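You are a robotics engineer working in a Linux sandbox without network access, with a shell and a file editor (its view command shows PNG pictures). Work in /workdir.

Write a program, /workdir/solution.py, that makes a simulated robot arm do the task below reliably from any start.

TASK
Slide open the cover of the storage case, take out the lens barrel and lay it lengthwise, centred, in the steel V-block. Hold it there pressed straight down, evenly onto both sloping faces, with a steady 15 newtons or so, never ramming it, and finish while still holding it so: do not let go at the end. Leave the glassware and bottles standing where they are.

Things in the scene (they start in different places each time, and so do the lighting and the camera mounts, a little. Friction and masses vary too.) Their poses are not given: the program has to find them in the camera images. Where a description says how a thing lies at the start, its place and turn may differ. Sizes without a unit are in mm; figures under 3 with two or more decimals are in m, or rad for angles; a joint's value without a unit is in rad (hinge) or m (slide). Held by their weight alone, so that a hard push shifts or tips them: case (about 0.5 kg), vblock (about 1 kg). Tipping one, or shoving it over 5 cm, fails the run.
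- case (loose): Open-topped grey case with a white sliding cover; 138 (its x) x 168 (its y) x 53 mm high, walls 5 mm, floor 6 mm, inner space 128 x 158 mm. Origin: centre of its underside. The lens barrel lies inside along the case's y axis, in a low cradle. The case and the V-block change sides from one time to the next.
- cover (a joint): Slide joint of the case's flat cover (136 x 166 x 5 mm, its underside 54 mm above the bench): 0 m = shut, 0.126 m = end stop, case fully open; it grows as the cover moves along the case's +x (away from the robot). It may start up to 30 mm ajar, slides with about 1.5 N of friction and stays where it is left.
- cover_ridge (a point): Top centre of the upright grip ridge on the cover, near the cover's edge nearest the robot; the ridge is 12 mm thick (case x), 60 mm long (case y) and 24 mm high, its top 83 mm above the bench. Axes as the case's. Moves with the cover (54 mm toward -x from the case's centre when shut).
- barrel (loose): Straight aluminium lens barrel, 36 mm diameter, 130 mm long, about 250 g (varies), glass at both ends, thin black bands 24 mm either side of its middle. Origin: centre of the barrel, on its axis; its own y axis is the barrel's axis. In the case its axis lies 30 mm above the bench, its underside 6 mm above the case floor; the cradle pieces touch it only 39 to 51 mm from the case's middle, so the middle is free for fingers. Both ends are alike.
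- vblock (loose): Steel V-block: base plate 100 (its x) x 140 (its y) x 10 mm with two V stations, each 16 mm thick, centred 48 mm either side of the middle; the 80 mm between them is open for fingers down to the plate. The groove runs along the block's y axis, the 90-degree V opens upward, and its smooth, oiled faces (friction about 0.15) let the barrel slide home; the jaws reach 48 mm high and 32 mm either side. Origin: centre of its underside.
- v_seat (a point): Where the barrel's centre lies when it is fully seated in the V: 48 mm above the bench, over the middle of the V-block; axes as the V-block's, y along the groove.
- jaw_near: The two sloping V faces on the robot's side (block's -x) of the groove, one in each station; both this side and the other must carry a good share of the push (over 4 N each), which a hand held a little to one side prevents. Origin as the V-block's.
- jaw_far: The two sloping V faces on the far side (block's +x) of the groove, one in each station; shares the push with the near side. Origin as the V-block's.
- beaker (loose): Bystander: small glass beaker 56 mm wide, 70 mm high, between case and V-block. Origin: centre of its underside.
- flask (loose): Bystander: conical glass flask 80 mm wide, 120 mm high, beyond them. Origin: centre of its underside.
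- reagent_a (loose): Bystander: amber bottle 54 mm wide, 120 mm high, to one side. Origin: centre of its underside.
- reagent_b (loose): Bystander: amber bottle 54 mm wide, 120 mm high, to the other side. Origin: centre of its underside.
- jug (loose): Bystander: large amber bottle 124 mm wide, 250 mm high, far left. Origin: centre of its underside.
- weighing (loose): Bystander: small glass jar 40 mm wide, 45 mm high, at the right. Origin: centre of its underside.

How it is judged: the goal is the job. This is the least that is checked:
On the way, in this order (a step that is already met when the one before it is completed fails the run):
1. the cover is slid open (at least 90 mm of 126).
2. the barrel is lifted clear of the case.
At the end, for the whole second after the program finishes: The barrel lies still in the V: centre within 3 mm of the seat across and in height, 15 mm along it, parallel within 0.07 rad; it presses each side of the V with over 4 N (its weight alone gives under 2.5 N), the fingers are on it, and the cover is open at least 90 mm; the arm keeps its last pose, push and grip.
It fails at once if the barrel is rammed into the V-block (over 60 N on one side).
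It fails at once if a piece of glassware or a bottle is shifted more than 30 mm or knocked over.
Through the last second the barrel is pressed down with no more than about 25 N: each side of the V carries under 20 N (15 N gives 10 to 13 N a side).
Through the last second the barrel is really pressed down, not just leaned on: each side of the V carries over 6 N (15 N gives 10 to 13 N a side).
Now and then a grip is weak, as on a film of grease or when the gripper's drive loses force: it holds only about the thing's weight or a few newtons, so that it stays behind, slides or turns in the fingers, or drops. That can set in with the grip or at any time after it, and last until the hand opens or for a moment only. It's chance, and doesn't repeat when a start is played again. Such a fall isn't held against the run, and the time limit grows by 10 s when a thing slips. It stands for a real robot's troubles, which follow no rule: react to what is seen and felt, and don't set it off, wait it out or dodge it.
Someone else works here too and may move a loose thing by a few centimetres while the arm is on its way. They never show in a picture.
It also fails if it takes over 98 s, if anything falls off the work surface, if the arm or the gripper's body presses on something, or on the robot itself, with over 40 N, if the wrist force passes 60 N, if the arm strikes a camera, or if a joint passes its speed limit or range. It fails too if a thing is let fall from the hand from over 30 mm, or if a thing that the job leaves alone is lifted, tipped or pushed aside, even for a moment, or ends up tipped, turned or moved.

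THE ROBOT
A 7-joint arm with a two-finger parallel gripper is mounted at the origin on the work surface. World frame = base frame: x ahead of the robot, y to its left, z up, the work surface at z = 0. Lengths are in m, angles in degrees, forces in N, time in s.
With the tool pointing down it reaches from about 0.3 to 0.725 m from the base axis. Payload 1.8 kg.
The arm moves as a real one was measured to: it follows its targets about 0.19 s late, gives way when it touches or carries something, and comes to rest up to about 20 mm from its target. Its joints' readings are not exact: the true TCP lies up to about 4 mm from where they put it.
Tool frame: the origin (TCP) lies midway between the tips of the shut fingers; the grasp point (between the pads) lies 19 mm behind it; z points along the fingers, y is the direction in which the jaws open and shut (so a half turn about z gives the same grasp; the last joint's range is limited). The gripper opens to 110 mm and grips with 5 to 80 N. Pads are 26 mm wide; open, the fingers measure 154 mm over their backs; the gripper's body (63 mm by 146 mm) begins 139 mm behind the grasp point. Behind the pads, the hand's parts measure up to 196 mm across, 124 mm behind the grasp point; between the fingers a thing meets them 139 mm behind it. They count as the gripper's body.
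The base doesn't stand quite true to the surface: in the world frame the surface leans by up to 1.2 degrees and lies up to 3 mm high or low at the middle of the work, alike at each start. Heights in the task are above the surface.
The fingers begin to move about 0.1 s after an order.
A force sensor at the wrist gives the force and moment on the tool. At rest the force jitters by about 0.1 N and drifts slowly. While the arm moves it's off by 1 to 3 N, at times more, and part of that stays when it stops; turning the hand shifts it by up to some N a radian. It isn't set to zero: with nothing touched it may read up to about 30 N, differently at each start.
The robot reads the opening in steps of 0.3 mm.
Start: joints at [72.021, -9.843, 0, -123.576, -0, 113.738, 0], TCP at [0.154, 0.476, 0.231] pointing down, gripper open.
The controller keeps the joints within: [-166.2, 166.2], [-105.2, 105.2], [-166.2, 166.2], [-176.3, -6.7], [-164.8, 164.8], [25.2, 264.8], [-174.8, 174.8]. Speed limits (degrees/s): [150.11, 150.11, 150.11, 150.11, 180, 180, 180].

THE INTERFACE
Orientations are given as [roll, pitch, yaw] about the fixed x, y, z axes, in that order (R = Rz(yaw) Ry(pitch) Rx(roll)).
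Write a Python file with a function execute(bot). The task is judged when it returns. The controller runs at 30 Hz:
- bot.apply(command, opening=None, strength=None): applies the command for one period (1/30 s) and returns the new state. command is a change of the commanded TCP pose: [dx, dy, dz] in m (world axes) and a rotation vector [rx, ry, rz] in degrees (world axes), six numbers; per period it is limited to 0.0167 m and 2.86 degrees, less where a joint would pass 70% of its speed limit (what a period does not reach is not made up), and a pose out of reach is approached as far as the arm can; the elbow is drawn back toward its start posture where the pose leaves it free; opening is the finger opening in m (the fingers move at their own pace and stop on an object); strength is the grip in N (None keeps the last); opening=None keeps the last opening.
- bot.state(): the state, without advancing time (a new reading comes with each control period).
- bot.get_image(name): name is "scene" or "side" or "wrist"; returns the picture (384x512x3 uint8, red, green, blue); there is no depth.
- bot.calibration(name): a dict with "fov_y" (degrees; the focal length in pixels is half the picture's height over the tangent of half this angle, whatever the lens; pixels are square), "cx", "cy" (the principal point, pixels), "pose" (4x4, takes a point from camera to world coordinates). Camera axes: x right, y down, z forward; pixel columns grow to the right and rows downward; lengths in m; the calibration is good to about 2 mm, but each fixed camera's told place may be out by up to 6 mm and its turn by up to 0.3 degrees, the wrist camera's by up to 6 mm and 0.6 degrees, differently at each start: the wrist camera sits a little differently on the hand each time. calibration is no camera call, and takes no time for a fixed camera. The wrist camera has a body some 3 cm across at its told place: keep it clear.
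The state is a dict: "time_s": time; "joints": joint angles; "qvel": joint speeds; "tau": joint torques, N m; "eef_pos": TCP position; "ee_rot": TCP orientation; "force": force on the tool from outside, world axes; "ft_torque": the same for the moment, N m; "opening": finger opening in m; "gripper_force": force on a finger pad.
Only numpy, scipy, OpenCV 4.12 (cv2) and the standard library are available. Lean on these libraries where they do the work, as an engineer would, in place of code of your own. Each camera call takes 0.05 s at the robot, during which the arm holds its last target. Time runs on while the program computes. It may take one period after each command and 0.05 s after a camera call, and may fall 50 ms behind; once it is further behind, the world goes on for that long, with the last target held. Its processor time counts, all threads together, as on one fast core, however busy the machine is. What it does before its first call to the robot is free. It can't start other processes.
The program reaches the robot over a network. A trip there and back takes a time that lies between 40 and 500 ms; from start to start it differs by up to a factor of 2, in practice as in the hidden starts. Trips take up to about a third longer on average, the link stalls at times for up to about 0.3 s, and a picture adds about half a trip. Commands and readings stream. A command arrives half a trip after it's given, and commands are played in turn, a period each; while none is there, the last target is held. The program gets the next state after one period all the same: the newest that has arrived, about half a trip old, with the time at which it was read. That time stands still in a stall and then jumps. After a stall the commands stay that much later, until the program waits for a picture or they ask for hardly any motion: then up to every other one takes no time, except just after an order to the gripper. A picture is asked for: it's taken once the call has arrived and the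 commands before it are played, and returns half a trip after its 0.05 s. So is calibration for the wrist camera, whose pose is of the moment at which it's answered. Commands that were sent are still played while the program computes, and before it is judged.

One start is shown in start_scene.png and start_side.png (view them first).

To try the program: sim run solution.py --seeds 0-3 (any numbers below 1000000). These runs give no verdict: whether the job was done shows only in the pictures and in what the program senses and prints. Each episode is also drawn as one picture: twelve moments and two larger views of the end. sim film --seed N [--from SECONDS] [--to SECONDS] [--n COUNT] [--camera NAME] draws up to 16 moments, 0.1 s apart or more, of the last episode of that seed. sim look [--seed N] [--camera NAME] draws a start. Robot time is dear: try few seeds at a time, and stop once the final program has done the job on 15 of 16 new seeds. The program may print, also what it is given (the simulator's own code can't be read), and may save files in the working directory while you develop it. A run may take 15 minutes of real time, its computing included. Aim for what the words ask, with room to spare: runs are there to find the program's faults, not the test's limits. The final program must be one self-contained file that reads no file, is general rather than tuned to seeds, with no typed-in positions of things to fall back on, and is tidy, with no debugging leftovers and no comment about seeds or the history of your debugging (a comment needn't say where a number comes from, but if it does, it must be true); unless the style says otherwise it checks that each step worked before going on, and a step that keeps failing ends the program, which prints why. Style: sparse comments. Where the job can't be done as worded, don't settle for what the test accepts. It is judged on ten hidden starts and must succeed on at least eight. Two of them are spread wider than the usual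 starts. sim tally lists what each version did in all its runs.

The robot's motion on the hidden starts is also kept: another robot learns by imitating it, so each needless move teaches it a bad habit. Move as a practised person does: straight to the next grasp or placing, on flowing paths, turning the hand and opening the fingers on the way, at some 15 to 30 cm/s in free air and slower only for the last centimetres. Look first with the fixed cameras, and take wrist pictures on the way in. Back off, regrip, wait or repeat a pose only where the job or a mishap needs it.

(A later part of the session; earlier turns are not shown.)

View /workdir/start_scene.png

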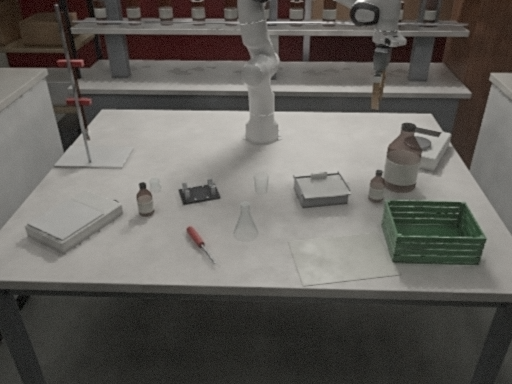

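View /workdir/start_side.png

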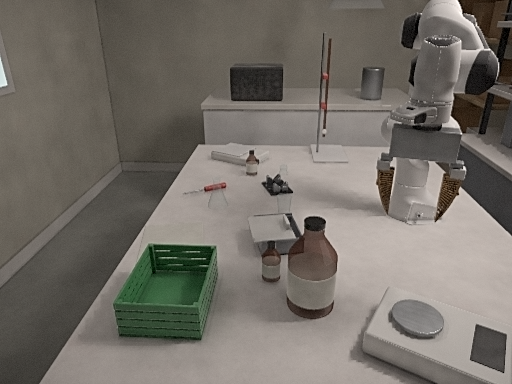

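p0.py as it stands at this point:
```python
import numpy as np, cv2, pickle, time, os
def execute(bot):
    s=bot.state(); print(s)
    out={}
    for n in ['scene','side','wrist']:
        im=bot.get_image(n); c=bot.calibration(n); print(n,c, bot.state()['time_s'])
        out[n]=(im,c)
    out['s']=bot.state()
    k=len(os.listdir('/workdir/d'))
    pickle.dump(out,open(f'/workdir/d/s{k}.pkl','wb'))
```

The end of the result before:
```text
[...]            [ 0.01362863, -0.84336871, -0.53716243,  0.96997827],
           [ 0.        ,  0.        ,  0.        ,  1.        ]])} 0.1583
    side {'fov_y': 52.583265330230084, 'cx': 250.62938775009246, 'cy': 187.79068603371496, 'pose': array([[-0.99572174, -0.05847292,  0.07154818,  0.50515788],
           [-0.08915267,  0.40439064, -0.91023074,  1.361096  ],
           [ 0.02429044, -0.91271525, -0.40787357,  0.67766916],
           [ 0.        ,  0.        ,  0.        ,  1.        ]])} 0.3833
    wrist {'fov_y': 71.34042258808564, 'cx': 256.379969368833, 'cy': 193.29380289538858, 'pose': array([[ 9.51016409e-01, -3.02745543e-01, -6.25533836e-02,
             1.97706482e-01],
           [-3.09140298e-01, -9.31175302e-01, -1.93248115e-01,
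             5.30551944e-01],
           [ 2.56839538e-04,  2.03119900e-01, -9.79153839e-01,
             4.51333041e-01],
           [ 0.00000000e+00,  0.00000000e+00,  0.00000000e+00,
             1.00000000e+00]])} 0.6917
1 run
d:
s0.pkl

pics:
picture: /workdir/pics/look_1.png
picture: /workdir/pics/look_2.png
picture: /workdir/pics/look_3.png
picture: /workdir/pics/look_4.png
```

```bash
cd /workdir; python3 -c "
import pickle,cv2,numpy as np
o=pickle.load(open('d/s0.pkl','rb'))
a=cv2.resize(o['scene'][0][130:280,120:420],None,fx=4,fy=4,interpolation=cv2.INTER_CUBIC)
b=cv2.resize(o['side'][0][140:290,130:430],None,fx=4,fy=4,interpolation=cv2.INTER_CUBIC)
cv2.imwrite('v.png',np.vstack([a,b])[...,::-1])
for i in range(1,5): print(cv2.imread(f'pics/look_{i}.png').shape)
"
```

View /workdir/v.png

View /workdir/pics/look_1.png

View /workdir/pics/look_4.png

```text
(384, 512, 3)
(384, 512, 3)
(384, 512, 3)
(384, 512, 3)
```

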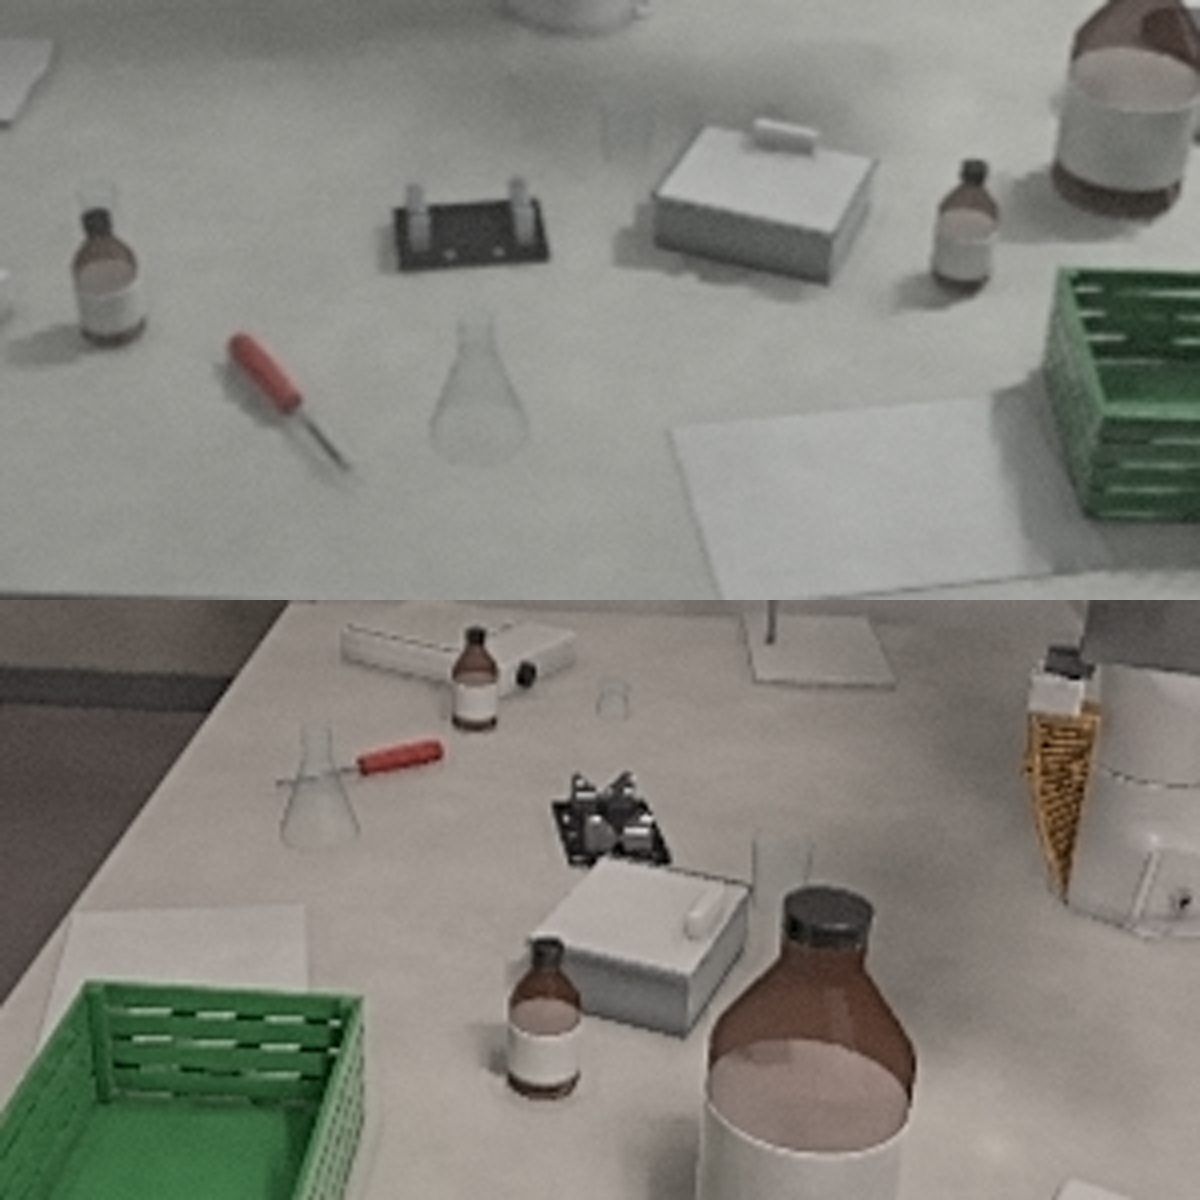

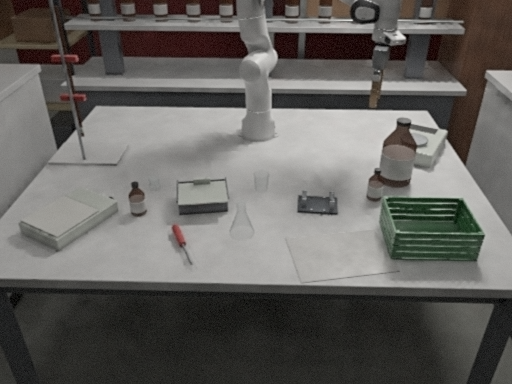

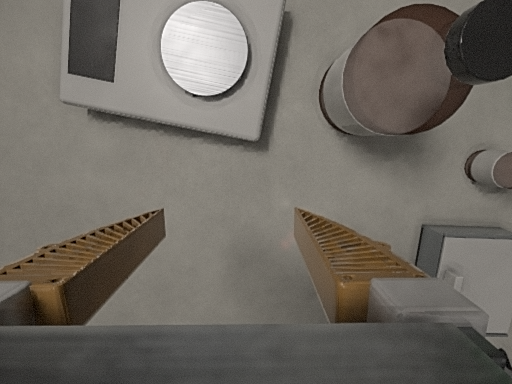

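```bash
cd /workdir; sed -i "s/; print(s)//; s/; print(n,c, bot.state()\['time_s'\])//" p0.py; sim run p0.py --seeds 1-11 | grep ran; python3 -c "
import pickle,cv2,numpy as np,glob
print(sorted(glob.glob('d/*')))
A=[];B=[]
for k in range(12):
    o=pickle.load(open(f'd/s{k}.pkl','rb'))
    A.append(cv2.resize(o['scene'][0][140:260,130:400],None,fx=2,fy=2,interpolation=cv2.INTER_CUBIC))
    B.append(cv2.resize(o['side'][0][150:290,170:370],None,fx=2,fy=2,interpolation=cv2.INTER_CUBIC))
    print(o['scene'][1]['pose'][:3,3],o['scene'][1]['fov_y'],o['wrist'][1]['pose'][:3,3],o['wrist'][1]['fov_y'],o['s']['time_s'])
cv2.imwrite('v.png',np.vstack([np.hstack(A[i:i+3]) for i in range(0,12,3)])[...,::-1])
cv2.imwrite('v2.png',np.vstack([np.hstack(B[i:i+4]) for i in range(0,12,4)])[...,::-1])
"
```

View /workdir/v.png

View /workdir/v2.png

```text
seed 1: ran (2.07 s)
seed 2: ran (2.39 s)
seed 3: ran (2.32 s)
seed 4: ran (2.48 s)
seed 5: ran (2.57 s)
seed 6: ran (2.29 s)
seed 7: ran (2.45 s)
seed 8: ran (2.32 s)
seed 9: ran (2.17 s)
seed 10: ran (2.51 s)
seed 11: ran (2.13 s)
['d/s0.pkl', 'd/s1.pkl', 'd/s10.pkl', 'd/s11.pkl', 'd/s2.pkl', 'd/s3.pkl', 'd/s4.pkl', 'd/s5.pkl', 'd/s6.pkl', 'd/s7.pkl', 'd/s8.pkl', 'd/s9.pkl']
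[1.9984553  0.08317554 0.96997827] 43.55683776362339 [0.19770648 0.53055194 0.45133304] 71.34042258808564 0.6917
[2.00099234 0.06201417 0.9314462 ] 43.55683776362339 [0.1977096  0.53055041 0.45133554] 71.34042258808564 0.7167
[2.01690045 0.07397737 0.95683849] 43.55683776362339 [0.19770682 0.53055015 0.45133484] 71.34042258808564 0.9333
[2.01766844 0.08942615 0.95565982] 43.55683776362339 [0.19770928 0.53054915 0.45133679] 71.34042258808564 1.0083
[2.01447    0.09906202 0.95665968] 43.55683776362339 [0.19771147 0.53055059 0.45133598] 71.34042258808564 1.0583
[2.00469237 0.07106381 0.95573025] 43.55683776362339 [0.19770695 0.53054992 0.45133532] 71.34042258808564 1.1917
[2.00006789 0.07742609 0.96247057] 43.55683776362339 [0.19770874 0.53055023 0.45133564] 71.34042258808564 0.9167
[1.99244377 0.0662508  0.93086983] 43.55683776362339 [0.1977134  0.53054817 0.45133922] 71.34042258808564 1.0583
[2.0314987  0.08265168 0.93039288] 43.55683776362339 [0.19770893 0.5305478  0.45133793] 71.34042258808564 0.9417
[2.00581887 0.09038281 0.94269258] 43.55683776362339 [0.1977118  0.53055407 0.45133277] 71.34042258808564 0.7833
[2.00150636 0.08818583 0.95410545] 43.55683776362339 [0.19770843 0.53055227 0.45133324] 71.34042258808564 1.125
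[1.99309253 0.09969222 0.95515549] 43.55683776362339 [0.19771333 0.53054803 0.45133942] 71.34042258808564 0.7667
```

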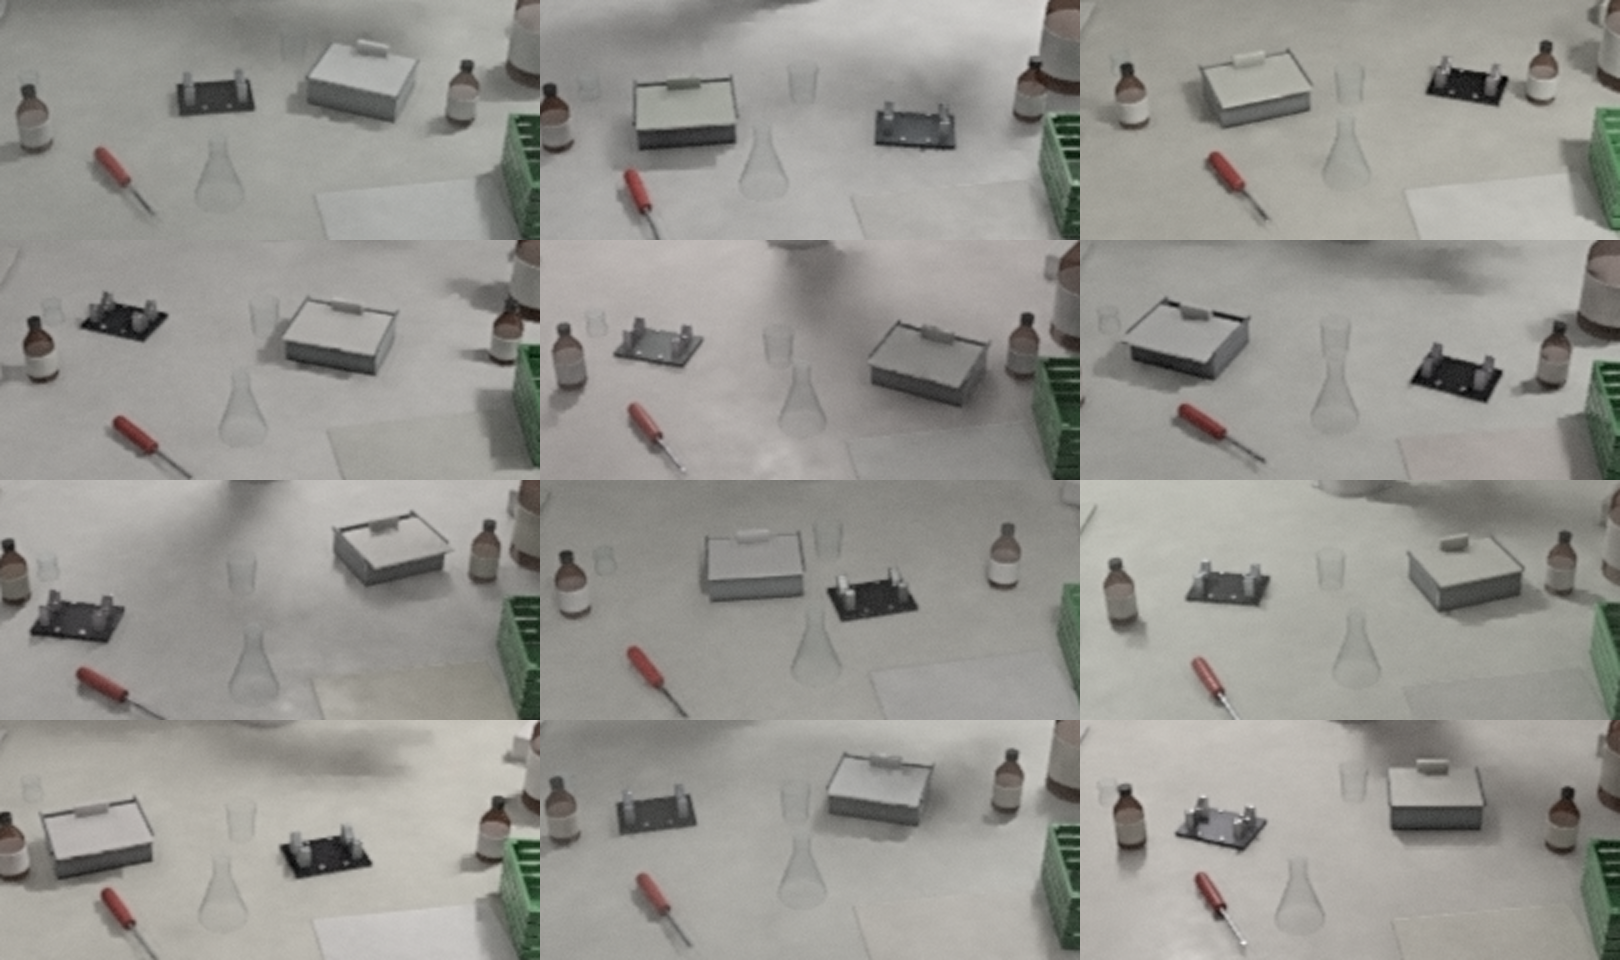

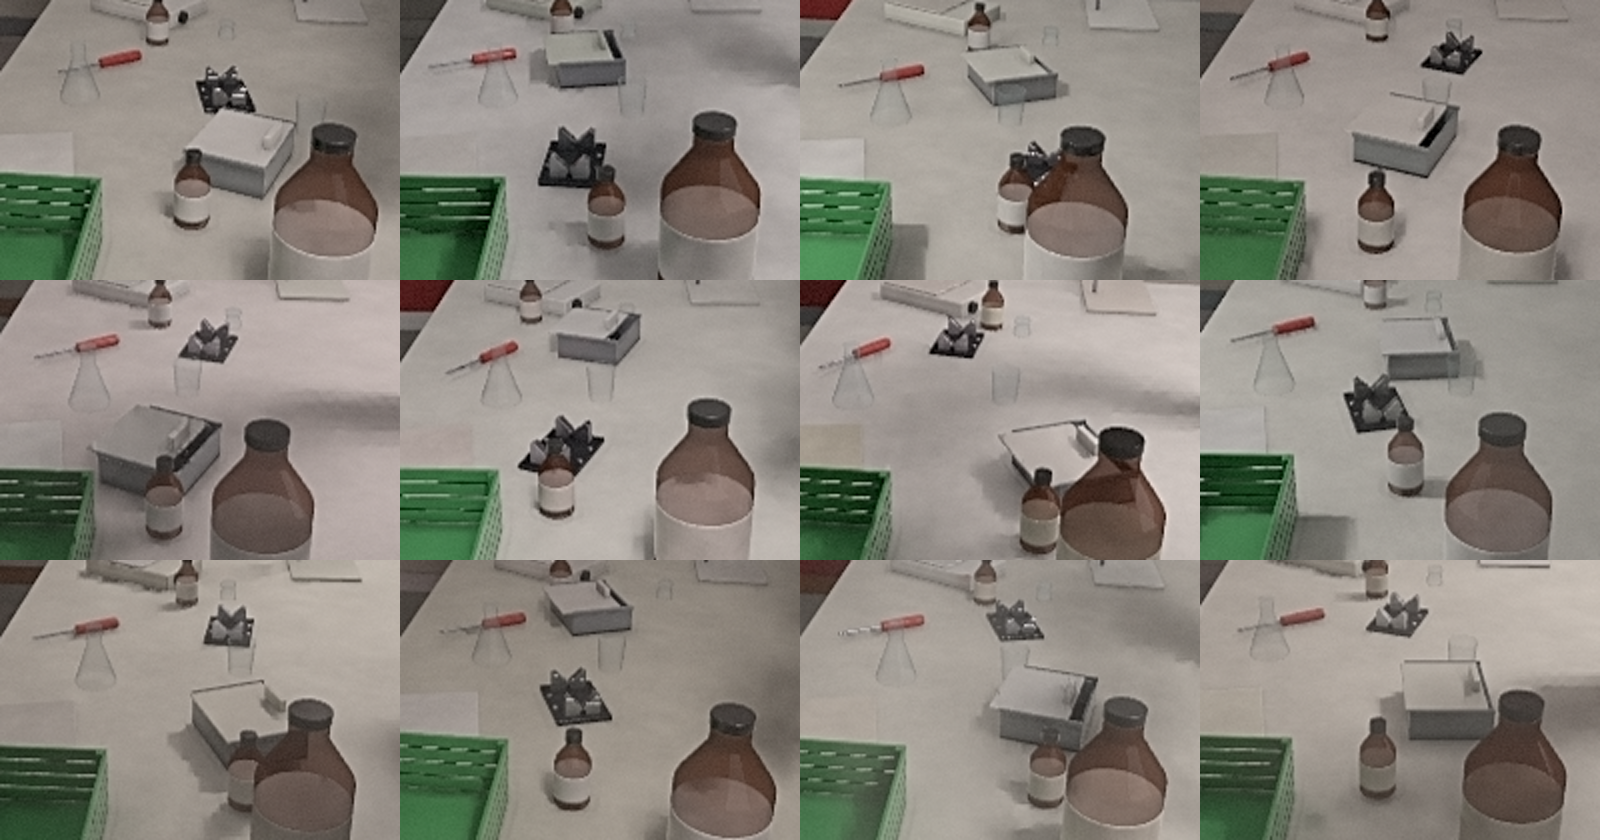

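```bash
cd /workdir; cat > t.py <<'E'
import pickle,cv2,numpy as np
from scipy.spatial.transform import Rotation as R
np.set_printoptions(precision=4,suppress=True)
def ortho(im,c,z,x0=0.1,x1=0.95,y0=-0.6,y1=0.7,res=0.002):
    f=192/np.tan(np.radians(c['fov_y'])/2);T=np.linalg.inv(c['pose'])
    X,Y=np.meshgrid(np.arange(x0,x1,res),np.arange(y0,y1,res),indexing='ij')
    P=np.stack([X,Y,X*0+z],-1)@T[:3,:3].T+T[:3,3]
    o=cv2.remap(im,(P[...,0]/P[...,2]*f+c['cx']).astype('f4'),(P[...,1]/P[...,2]*f+c['cy']).astype('f4'),cv2.INTER_LINEAR)
    for x in np.arange(x0,x1,.1): cv2.line(o,(0,int((x-x0)/res)),(2000,int((x-x0)/res)),(0,0,255)); cv2.putText(o,'%.1f'%x,(0,int((x-x0)/res)),0,.4,(255,255,0))
    for y in np.arange(y0,y1,.1): cv2.line(o,(int((y-y0)/res),0),(int((y-y0)/res),2000),(0,0,255)); cv2.putText(o,'%.1f'%y,(int((y-y0)/res),20),0,.4,(255,255,0))
    return o
if __name__=='__main__':
    A=[]
    for k in (0,2,6,7):
        o=pickle.load(open(f'd/s{k}.pkl','rb'));A.append(ortho(*o['scene'],0))
        s=o['s'];T=np.eye(4);T[:3,:3]=R.from_euler('xyz',s['ee_rot'],degrees=True).as_matrix();T[:3,3]=s['eef_pos']
        print(np.linalg.inv(T)@o['wrist'][1]['pose'],o['wrist'][1]['cx'],o['wrist'][1]['cy'])
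    cv2.imwrite('v.png',np.vstack([np.hstack(A[:2]),np.hstack(A[2:])])[...,::-1])
    A=[pickle.load(open(f'd/s{k}.pkl','rb'))['wrist'][0] for k in range(9)]
    cv2.imwrite('v2.png',np.vstack([np.hstack(A[i:i+3]) for i in range(0,9,3)])[...,::-1])
E
python3 t.py
```

View /workdir/v.png

View /workdir/v2.png

```text
[[-0.0005 -0.9797 -0.2003  0.0666]
 [ 1.     -0.0005  0.0002  0.0243]
 [-0.0003 -0.2003  0.9797 -0.2219]
 [ 0.      0.      0.      1.    ]] 256.379969368833 193.29380289538858
[[-0.0005 -0.9797 -0.2002  0.0666]
 [ 1.     -0.0005  0.0002  0.0243]
 [-0.0003 -0.2002  0.9797 -0.2219]
 [ 0.      0.      0.      1.    ]] 256.379969368833 193.29380289538858
[[-0.0005 -0.9797 -0.2002  0.0666]
 [ 1.     -0.0005  0.0002  0.0243]
 [-0.0003 -0.2002  0.9797 -0.2219]
 [ 0.      0.      0.      1.    ]] 256.379969368833 193.29380289538858
[[-0.0005 -0.9798 -0.2002  0.0666]
 [ 1.     -0.0005  0.0002  0.0243]
 [-0.0003 -0.2002  0.9798 -0.2219]
 [ 0.      0.      0.      1.    ]] 256.379969368833 193.29380289538858
```

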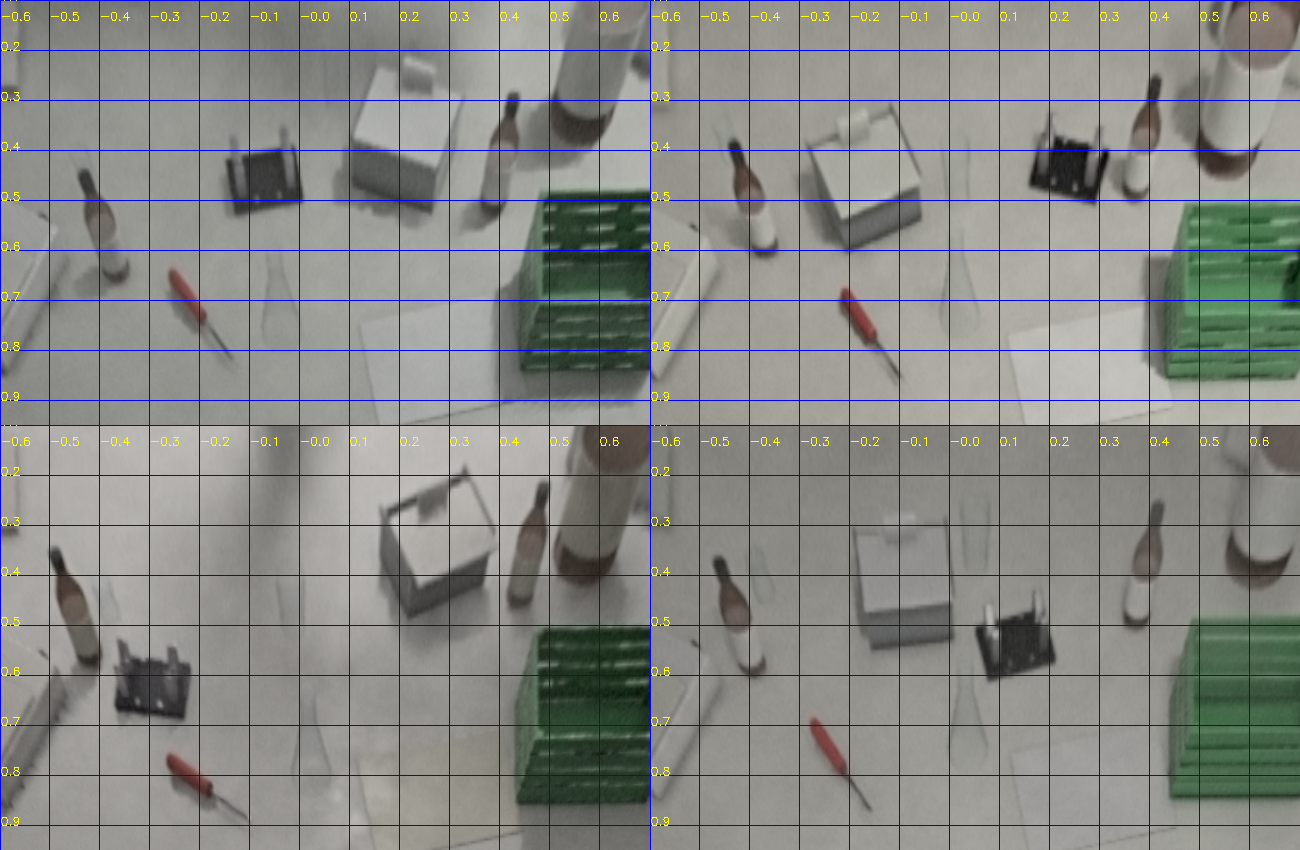

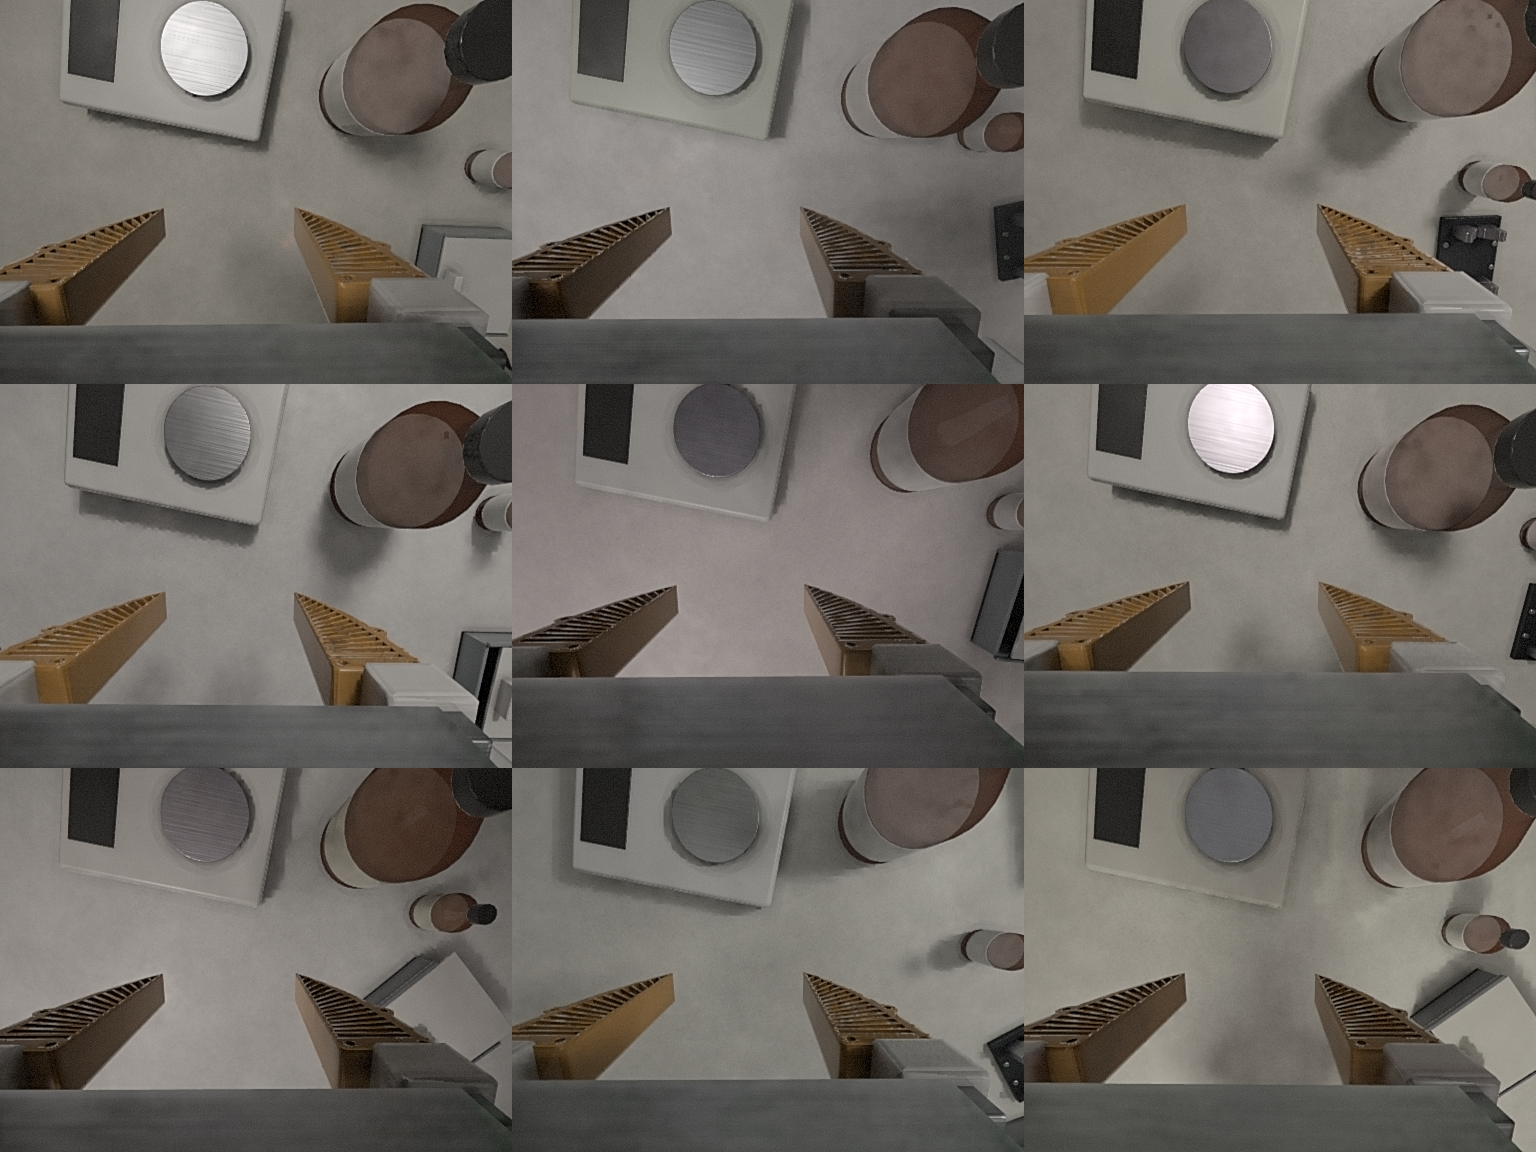

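```bash
cd /workdir; cat > p1.py <<'E'
import numpy as np, cv2, pickle
from scipy.spatial.transform import Rotation as R
def execute(bot):
    s=bot.state(); log=[]; pics=[]
    cmd=np.r_[s['eef_pos'],s['ee_rot'][2]]
    def go(t,T,op=None,hold=0):
        nonlocal cmd
        a=cmd.copy();n=int(T*30);t=np.array(t)
        for i in range(1,n+1+hold):
            u=min(i/n,1);u=u**3*(10-15*u+6*u*u);c=a+(t-a)*u;d=c-cmd;cmd=c
            s=bot.apply([*d[:3],0,0,d[3]],op);log.append((cmd.copy(),s))
    def pic():
        s0=bot.state();im=bot.get_image('wrist');s1=bot.state();c=bot.calibration('wrist');pics.append((im,c,s1,s0,bot.state()));print(s0['time_s'],s1['time_s'],bot.state()['time_s'],s1['eef_pos']-cmd[:3],s1['ee_rot'])
    pic()
    go([.434,.2,.2,73],2,None,30);pic()
    go([.40,.21,.13,73],1,.056,30);pic()
    go([.465,-.07,.16,99],2,None,30);pic()
    go([.465,-.07,.09,99],1,None,30);pic()
    for d in ([.002,0,0,0],[.002,0,0,0],[.002,0,0,0],[-.002,0,0,0],[-.002,0,0,0],[-.002,0,0,0],[0,0,.002,0],[0,0,.002,0],[0,0,.002,0],[0,0,-.002,0],[0,0,-.002,0],[0,0,-.002,0]):
        go(cmd+d,.1,None,15)
    go([.465,-.07,.16,99],1,0.0,30);pic()
    pickle.dump((log,pics),open('/workdir/e1.pkl','wb'))
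E
sim run p1.py --seeds 0; cat > t1.py <<'E'
import pickle,cv2,numpy as np
log,pics=pickle.load(open('e1.pkl','rb'))
A=[cv2.resize(p[0],None,fx=1.5,fy=1.5,interpolation=cv2.INTER_CUBIC) for p in pics[1:5]]
cv2.imwrite('v.png',np.vstack([np.hstack(A[:2]),np.hstack(A[2:])])[...,::-1])
np.set_printoptions(precision=1,suppress=True,linewidth=200)
for c,s in log[::5]: print('%.2f'%s['time_s'],c*[1e3,1e3,1e3,1],(s['eef_pos']-c[:3])*1e3,s['ee_rot'],s['force'],'%.1f'%(s['opening']*1e3))
E
python3 t1.py; python3 -c "import matplotlib"
```

View /workdir/v.png

```text
seed 0: ran (22.63 s)
  peaks (forces smoothed over 0.04 s; joint_speed as a share of its limit): {'wrist_N': 1.29, 'joint_speed': 0.3}
  printed:
    0.0 0.1583 0.3333 [ 1.52911786e-07  5.92058039e-06 -8.16454799e-07] [-1.79999440e+02  1.68363420e-01  7.20209805e+01]
    3.325 3.5583 3.675 [-0.00748145 -0.00453111 -0.00102191] [-179.85677257    0.9379541    72.40399475]
    5.675 5.8917 6.0083 [-0.00280172 -0.00346925  0.00016905] [-179.68188391    1.13047405   73.26299134]
    9.0 9.2333 9.3667 [-0.00167863  0.00108094 -0.00279296] [179.4341543    0.6145974   98.41384085]
    11.35 11.625 11.7333 [-0.0061913   0.00058018 -0.00073124] [-178.63815886    0.34924075   98.46306701]
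    20.9333 21.15 21.275 [ 0.00139993 -0.00046356 -0.0042981 ] [179.7882249    0.75964479  98.39165209]
seed 0 drawn, picture: /workdir/pics/film_13_0.png
1 run
0.37 [153.9 474.1 229.6  72. ] [-0.  0.  0.] [-180.     0.2   72. ] [  8.5  16.7 -28.1] 110.5
0.53 [156.2 471.7 229.4  72. ] [-2.4  2.3  0.2] [180.    0.2  72. ] [  8.5  16.8 -28.1] 110.5
0.68 [166.7 461.5 228.3  72.1] [-12.9  12.6   1.4] [-180.     0.2   72. ] [  8.5  16.7 -28. ] 110.5
0.87 [188.  440.7 226.   72.1] [-32.1  31.5   2.3] [-180.     0.3   71.7] [  7.7  16.9 -28.1] 110.5
1.02 [219.7 409.6 222.7  72.3] [-54.1  54.7   2.4] [-179.8    0.7   71.4] [  8.6  18.2 -28.2] 110.5
1.19 [259.3 370.9 218.5  72.4] [-70.7  73.3   3.3] [-179.7    1.2   71.3] [  8.   17.7 -28.4] 110.5
1.36 [302.7 328.5 213.9  72.5] [-78.8  82.6   5.5] [-179.6    1.5   71.2] [  8.   19.4 -29.2] 110.5
1.53 [345.1 287.  209.4  72.7] [-77.1  80.3   7.2] [-179.5    1.5   71.2] [  7.7  17.9 -28.6] 110.5
1.69 [381.9 250.9 205.5  72.8] [-72.8  73.9   7.5] [-179.3    1.3   71.2] [  8.7  16.3 -28.6] 110.5
1.86 [409.7 223.8 202.6  72.9] [-61.3  59.2   6.3] [-179.1    0.9   71.3] [ 10.2  15.6 -28.7] 110.5
2.02 [426.5 207.3 200.8  73. ] [-47.8  40.6   5.6] [-179.     0.3   71.5] [  9.7  16.5 -28.3] 110.5
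2.20 [433.3 200.7 200.1  73. ] [-31.5  19.1   2.3] [-178.9   -0.1   71.7] [  8.   15.7 -28. ] 110.5
2.37 [434. 200. 200.  73.] [-17.1   3.9  -0. ] [-179.2    0.1   71.9] [  8.6  16.3 -28.6] 110.5
2.52 [434. 200. 200.  73.] [-9.9 -2.4 -1.4] [-179.3    0.3   72.1] [  8.5  16.3 -28.3] 110.5
2.69 [434. 200. 200.  73.] [-7.9 -3.7 -1.8] [-179.5    0.6   72.2] [  8.6  16.8 -28.3] 110.5
2.87 [434. 200. 200.  73.] [-7.7 -3.6 -1.4] [-179.7    0.8   72.4] [  8.4  16.8 -28.1] 110.5
3.03 [434. 200. 200.  73.] [-7.5 -3.9 -1. ] [-179.9    0.9   72.4] [  8.6  16.8 -28.1] 110.5
3.20 [434. 200. 200.  73.] [-7.4 -4.3 -0.9] [-179.9    0.9   72.4] [  8.5  16.8 -28.2] 110.5
3.71 [434. 200. 200.  73.] [-7.5 -4.7 -1.1] [-179.9    1.    72.4] [  8.5  16.8 -28.3] 110.5
3.88 [432.  200.6 195.9  73. ] [-5.5 -5.4  2.9] [-179.9    1.    72.4] [  8.6  16.8 -28.3] 110.5
4.03 [425.1 202.6 181.7  73. ] [ 1.4 -7.2 17.1] [-179.9    1.    72.4] [  8.3  16.9 -28. ] 69.4
4.21 [414.9 205.6 160.6  73. ] [11.7 -8.4 35.5] [-179.9    0.9   72.4] [  9.2  16.6 -27. ] 56.3
4.38 [405.5 208.4 141.4  73. ] [16.4 -7.8 41.1] [-179.9    0.9   72.8] [  8.1  17.5 -27.5] 55.9
4.53 [400.7 209.8 131.3  73. ] [12.5 -6.2 31.2] [-179.7    1.    73.4] [  9.   17.6 -28.6] 55.9
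4.70 [400. 210. 130.  73.] [ 2.5 -4.1 11. ] [-179.6    1.2   73.7] [  8.   16.2 -28.5] 55.9
4.88 [400. 210. 130.  73.] [-3.4 -3.3  0.5] [-179.5    1.2   73.8] [  8.1  16.6 -28.8] 55.9
5.04 [400. 210. 130.  73.] [-3.4 -3.4 -0.4] [-179.6    1.2   73.7] [  8.4  16.7 -28.2] 55.9
5.21 [400. 210. 130.  73.] [-2.8 -3.7 -0.2] [-179.6    1.1   73.5] [  8.4  16.6 -28.2] 55.9
5.38 [400. 210. 130.  73.] [-2.8 -3.7 -0.1] [-179.6    1.1   73.5] [  8.4  16.9 -28.1] 55.9
5.52 [400. 210. 130.  73.] [-2.8 -3.5 -0. ] [-179.7    1.1   73.4] [  8.3  16.7 -28. ] 55.9
6.04 [400. 210. 130.  73.] [-2.8 -3.5  0.2] [-179.7    1.1   73.2] [  8.5  16.8 -28.1] 55.9
6.21 [400.6 207.6 130.3  73.2] [-3.3 -1.1 -0. ] [-179.7    1.1   73.2] [  8.4  16.8 -28.2] 55.9
6.37 [403.  197.1 131.4  74.2] [-5.7  9.2 -1.1] [-179.7    1.1   73.2] [  8.3  16.8 -28.2] 55.9
6.53 [407.9 175.9 133.7  76.2] [-9.7 28.8 -3.4] [-179.7    1.1   73.1] [  8.   16.9 -28.2] 55.9
6.71 [415.3 144.2 137.1  79.1] [-13.2  51.9  -7.1] [-179.6    1.2   74. ] [  9.   17.8 -27.6] 55.9
6.88 [424.5 104.6 141.3  82.8] [-15.5  72.6 -11.2] [-179.4    0.9   75.8] [  8.6  17.6 -27.2] 55.9
7.04 [434.5  61.3 145.9  86.8] [-15.2  85.4 -13.2] [-179.4    0.3   78.5] [  8.2  16.9 -27.7] 55.9
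7.19 [444.4  18.9 150.5  90.7] [-13.7  91.5 -13.6] [-179.8   -0.1   81.5] [  8.   17.6 -27. ] 55.9
7.38 [452.9 -18.  154.4  94.2] [-11.8  79.5 -13.3] [179.9  -0.4  85.8] [  8.6  17.  -28.1] 55.9
7.54 [459.4 -45.7 157.4  96.7] [-12.   65.3 -12.8] [179.7  -0.6  89.5] [  8.1  17.1 -28.6] 55.9
7.70 [463.3 -62.5 159.2  98.3] [-10.5  48.9  -8.8] [179.3  -0.8  92.7] [  7.6  16.8 -28.7] 55.9
7.88 [464.8 -69.3 159.9  98.9] [-6.9 28.1 -3.8] [178.9  -0.8  95.5] [  7.8  17.  -27.2] 55.9
8.03 [465. -70. 160.  99.] [-3.8 13.6 -2.1] [178.9  -0.5  97. ] [  7.6  16.5 -28.5] 55.9
8.20 [465. -70. 160.  99.] [-1.8  4.7 -2.6] [179.1  -0.2  97.8] [  7.3  16.6 -27.9] 55.9
8.38 [465. -70. 160.  99.] [-1.3  2.7 -3.3] [179.3   0.1  98.2] [  7.4  16.6 -28.1] 55.9
8.54 [465. -70. 160.  99.] [-1.3  2.6 -3.2] [179.3   0.3  98.3] [  7.5  17.  -28. ] 55.9
8.70 [465. -70. 160.  99.] [-1.4  1.8 -2.9] [179.4   0.5  98.4] [  7.4  16.7 -28. ] 55.9
8.88 [465. -70. 160.  99.] [-1.5  1.3 -2.7] [179.4   0.6  98.4] [  7.4  16.8 -28.3] 55.9
9.40 [465. -70. 160.  99.] [-1.8  0.9 -2.8] [179.5   0.6  98.4] [  7.5  16.8 -28. ] 55.9
9.57 [465.  -70.  155.9  99. ] [-1.8  0.8  1.1] [179.5   0.6  98.4] [  7.5  16.8 -28. ] 55.9
9.72 [465.  -70.  141.7  99. ] [-1.8  1.  15.3] [179.5   0.6  98.4] [  7.4  16.8 -28.1] 55.9
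9.90 [465.  -70.  120.6  99. ] [-2.7  1.1 34.1] [179.8   0.6  98.4] [  7.1  17.  -27.7] 55.9
10.05 [465.  -70.  101.4  99. ] [-5.2  1.1 45.1] [-179.5    0.4   98.4] [  7.3  17.5 -27.5] 55.9
10.23 [465.  -70.   91.3  99. ] [-5.6  1.2 34. ] [-179.2    0.3   98.5] [  6.5  17.6 -27.8] 55.9
10.40 [465. -70.  90.  99.] [-6.6  1.2 13.8] [-178.8    0.3   98.5] [  7.1  17.2 -28.4] 55.9
10.57 [465. -70.  90.  99.] [-7.1  0.9  1. ] [-178.6    0.3   98.5] [  7.5  16.5 -28.6] 55.9
10.73 [465. -70.  90.  99.] [-6.7  0.7 -1.1] [-178.5    0.3   98.5] [  7.7  16.6 -27.6] 55.9
10.88 [465. -70.  90.  99.] [-6.3  0.6 -1. ] [-178.6    0.4   98.5] [  7.5  16.8 -27.8] 55.9
11.06 [465. -70.  90.  99.] [-6.3  0.5 -0.9] [-178.6    0.4   98.5] [  7.6  16.7 -27.9] 55.9
11.23 [465. -70.  90.  99.] [-6.3  0.6 -0.9] [-178.6    0.4   98.5] [  7.5  16.9 -28. ] 55.9
11.77 [465.4 -70.   90.   99. ] [-6.6  0.5 -0.7] [-178.6    0.4   98.5] [  7.4  16.7 -28. ] 55.9
11.93 [467. -70.  90.  99.] [-8.2  0.5 -0.7] [-178.6    0.4   98.5] [  7.5  16.8 -27.9] 55.9
12.10 [467. -70.  90.  99.] [-7.9  0.8 -0.6] [-178.7    0.3   98.5] [  7.5  16.7 -28.1] 55.9
12.27 [467. -70.  90.  99.] [-7.8  1.  -0.6] [-178.7    0.3   98.5] [  7.4  16.7 -28.1] 55.9
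12.43 [469. -70.  90.  99.] [-9.8  1.  -0.5] [-178.7    0.3   98.5] [  7.4  16.9 -28. ] 55.9
12.59 [469. -70.  90.  99.] [-9.7  1.  -0.5] [-178.7    0.3   98.5] [  7.4  16.9 -28.1] 55.9
12.76 [469. -70.  90.  99.] [-9.4  1.2 -0.4] [-178.8    0.3   98.5] [  7.4  16.8 -28. ] 55.9
12.92 [469. -70.  90.  99.] [-9.3  1.3 -0.4] [-178.8    0.3   98.5] [  7.5  16.8 -28.1] 55.9
13.09 [471. -70.  90.  99.] [-11.3   1.3  -0.4] [-178.8    0.3   98.5] [  7.6  16.9 -28.1] 55.9
13.25 [471. -70.  90.  99.] [-11.1   1.3  -0.3] [-178.8    0.3   98.5] [  7.5  16.8 -28.1] 55.9
13.43 [471. -70.  90.  99.] [-10.6   1.5   0. ] [-178.9    0.3   98.5] [  7.4  16.9 -27.9] 55.9
13.59 [469.4 -70.   90.   99. ] [-8.9  1.5  0.1] [-178.9    0.3   98.5] [  7.3  16.8 -28.1] 55.9
13.77 [469. -70.  90.  99.] [-8.5  1.5  0.1] [-178.9    0.4   98.5] [  7.3  16.8 -28. ] 55.9
13.93 [469. -70.  90.  99.] [-8.5  1.2  0.1] [-178.9    0.4   98.5] [  7.3  16.9 -28. ] 55.9
14.08 [469. -70.  90.  99.] [-8.6  1.1  0.1] [-178.9    0.4   98.5] [  7.3  16.9 -27.9] 55.9
14.27 [467. -70.  90.  99.] [-6.6  1.1  0.1] [-178.9    0.4   98.5] [  7.2  16.8 -28. ] 55.9
14.43 [467. -70.  90.  99.] [-6.6  1.   0.1] [-178.9    0.4   98.5] [  7.3  16.9 -28.1] 55.9
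14.60 [467. -70.  90.  99.] [-6.6  0.8  0.1] [-178.9    0.4   98.5] [  7.3  16.9 -28. ] 55.9
14.77 [466.6 -70.   90.   99. ] [-6.2  0.7  0.2] [-178.9    0.4   98.5] [  7.4  16.9 -28.1] 55.9
14.93 [465. -70.  90.  99.] [-4.6  0.7  0.2] [-178.9    0.4   98.5] [  7.3  16.8 -28.1] 55.9
15.09 [465. -70.  90.  99.] [-4.6  0.6  0.2] [-178.9    0.4   98.5] [  7.2  16.9 -28. ] 55.9
15.27 [465. -70.  90.  99.] [-4.7  0.4  0.2] [-178.9    0.4   98.5] [  7.3  16.8 -28. ] 55.9
15.43 [465. -70.  92.  99.] [-4.7  0.4 -1.8] [-178.9    0.4   98.5] [  7.3  16.8 -28. ] 55.9
15.60 [465. -70.  92.  99.] [-4.6  0.4 -1.8] [-178.9    0.4   98.5] [  7.3  16.6 -28. ] 55.9
15.77 [465. -70.  92.  99.] [-4.6  0.4 -1.8] [-178.9    0.4   98.5] [  7.3  16.7 -28. ] 55.9
15.93 [465. -70.  92.  99.] [-4.6  0.4 -1.8] [-178.9    0.4   98.5] [  7.4  16.8 -28. ] 55.9
16.10 [465. -70.  94.  99.] [-4.6  0.4 -3.8] [-178.9    0.4   98.5] [  7.5  16.8 -28. ] 55.9
16.26 [465. -70.  94.  99.] [-4.6  0.4 -3.8] [-178.9    0.4   98.5] [  7.4  16.8 -28. ] 55.9
16.40 [465. -70.  94.  99.] [-4.6  0.4 -3.8] [-178.9    0.4   98.5] [  7.3  16.7 -28.1] 55.9
16.57 [465.  -70.   95.6  99. ] [-4.6  0.4 -5.4] [-178.9    0.4   98.5] [  7.3  16.8 -28. ] 55.9
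16.77 [465. -70.  96.  99.] [-4.6  0.4 -5.8] [-178.9    0.4   98.5] [  7.3  16.7 -28. ] 55.9
16.93 [465. -70.  96.  99.] [-4.6  0.4 -5.8] [-178.9    0.4   98.5] [  7.4  16.8 -28. ] 55.9
17.10 [465. -70.  96.  99.] [-4.6  0.4 -5.8] [-178.9    0.4   98.5] [  7.4  16.9 -28. ] 55.9
17.27 [465. -70.  94.  99.] [-4.6  0.4 -3.8] [-178.9    0.4   98.5] [  7.3  16.8 -28.1] 55.9
17.43 [465. -70.  94.  99.] [-4.7  0.4 -3.8] [-178.9    0.4   98.5] [  7.3  16.8 -28.1] 55.9
17.60 [465. -70.  94.  99.] [-4.6  0.4 -3.8] [-178.9    0.4   98.5] [  7.3  16.7 -28.2] 55.9
17.76 [465.  -70.   93.6  99. ] [-4.6  0.4 -3.4] [-178.9    0.4   98.5] [  7.3  16.8 -28. ] 55.9
17.93 [465. -70.  92.  99.] [-4.6  0.4 -1.8] [-178.9    0.4   98.5] [  7.3  16.8 -28.1] 55.9
18.09 [465. -70.  92.  99.] [-4.6  0.4 -1.8] [-178.9    0.4   98.5] [  7.2  16.7 -28. ] 55.9
18.27 [465. -70.  92.  99.] [-4.6  0.4 -1.8] [-178.9    0.4   98.5] [  7.3  16.8 -28.1] 55.9
18.38 [465. -70.  90.  99.] [-4.6  0.4  0.2] [-178.9    0.4   98.5] [  7.3  16.8 -28. ] 55.9
18.59 [465. -70.  90.  99.] [-4.6  0.4  0.2] [-178.9    0.4   98.5] [  7.3  16.8 -28. ] 55.9
18.77 [465. -70.  90.  99.] [-4.6  0.4  0.2] [-178.9    0.4   98.5] [  7.2  16.8 -28.1] 55.9
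18.93 [465. -70.  90.  99.] [-4.6  0.4  0.2] [-178.9    0.4   98.5] [  7.3  16.7 -28.1] 55.9
19.10 [465.  -70.   92.5  99. ] [-4.6  0.4 -2.3] [-178.9    0.4   98.5] [  7.4  16.8 -28. ] 55.9
19.26 [465.  -70.  104.7  99. ] [ -4.6   0.4 -14.5] [-178.9    0.4   98.5] [  7.3  16.8 -28.1] 27.0
19.43 [465. -70. 125.  99.] [ -4.4   0.4 -34.5] [-178.9    0.4   98.5] [  7.1  16.9 -28.5] 0.7
19.58 [465.  -70.  145.3  99. ] [ -1.   -0.1 -48.9] [-179.4    0.6   98.4] [  8.   17.  -29.2] 0.3
19.77 [465.  -70.  157.5  99. ] [  1.6  -0.6 -40.6] [-179.7    0.6   98.4] [  7.6  16.4 -28.2] 0.3
19.91 [465. -70. 160.  99.] [  2.6  -0.8 -23.5] [-180.     0.7   98.4] [  7.3  16.3 -27.7] 0.3
20.10 [465. -70. 160.  99.] [ 2.6 -0.7 -6.5] [179.7   0.8  98.4] [  7.8  16.3 -27.5] 0.3
20.25 [465. -70. 160.  99.] [ 1.9 -0.5 -4.2] [179.7   0.8  98.4] [  7.7  16.8 -28.4] 0.3
20.42 [465. -70. 160.  99.] [ 1.5 -0.4 -4.3] [179.8   0.8  98.4] [  7.5  16.8 -28.2] 0.3
20.60 [465. -70. 160.  99.] [ 1.4 -0.5 -4.3] [179.8   0.8  98.4] [  7.7  16.7 -28.3] 0.3
20.76 [465. -70. 160.  99.] [ 1.4 -0.5 -4.3] [179.8   0.8  98.4] [  7.8  16.7 -28.2] 0.3
20.93 [465. -70. 160.  99.] [ 1.4 -0.5 -4.3] [179.8   0.8  98.4] [  7.7  16.7 -28.3] 0.3
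Traceback (most recent call last):
  File "<string>", line 1, in <module>
    import matplotlib
ModuleNotFoundError: No module named 'matplotlib'
```

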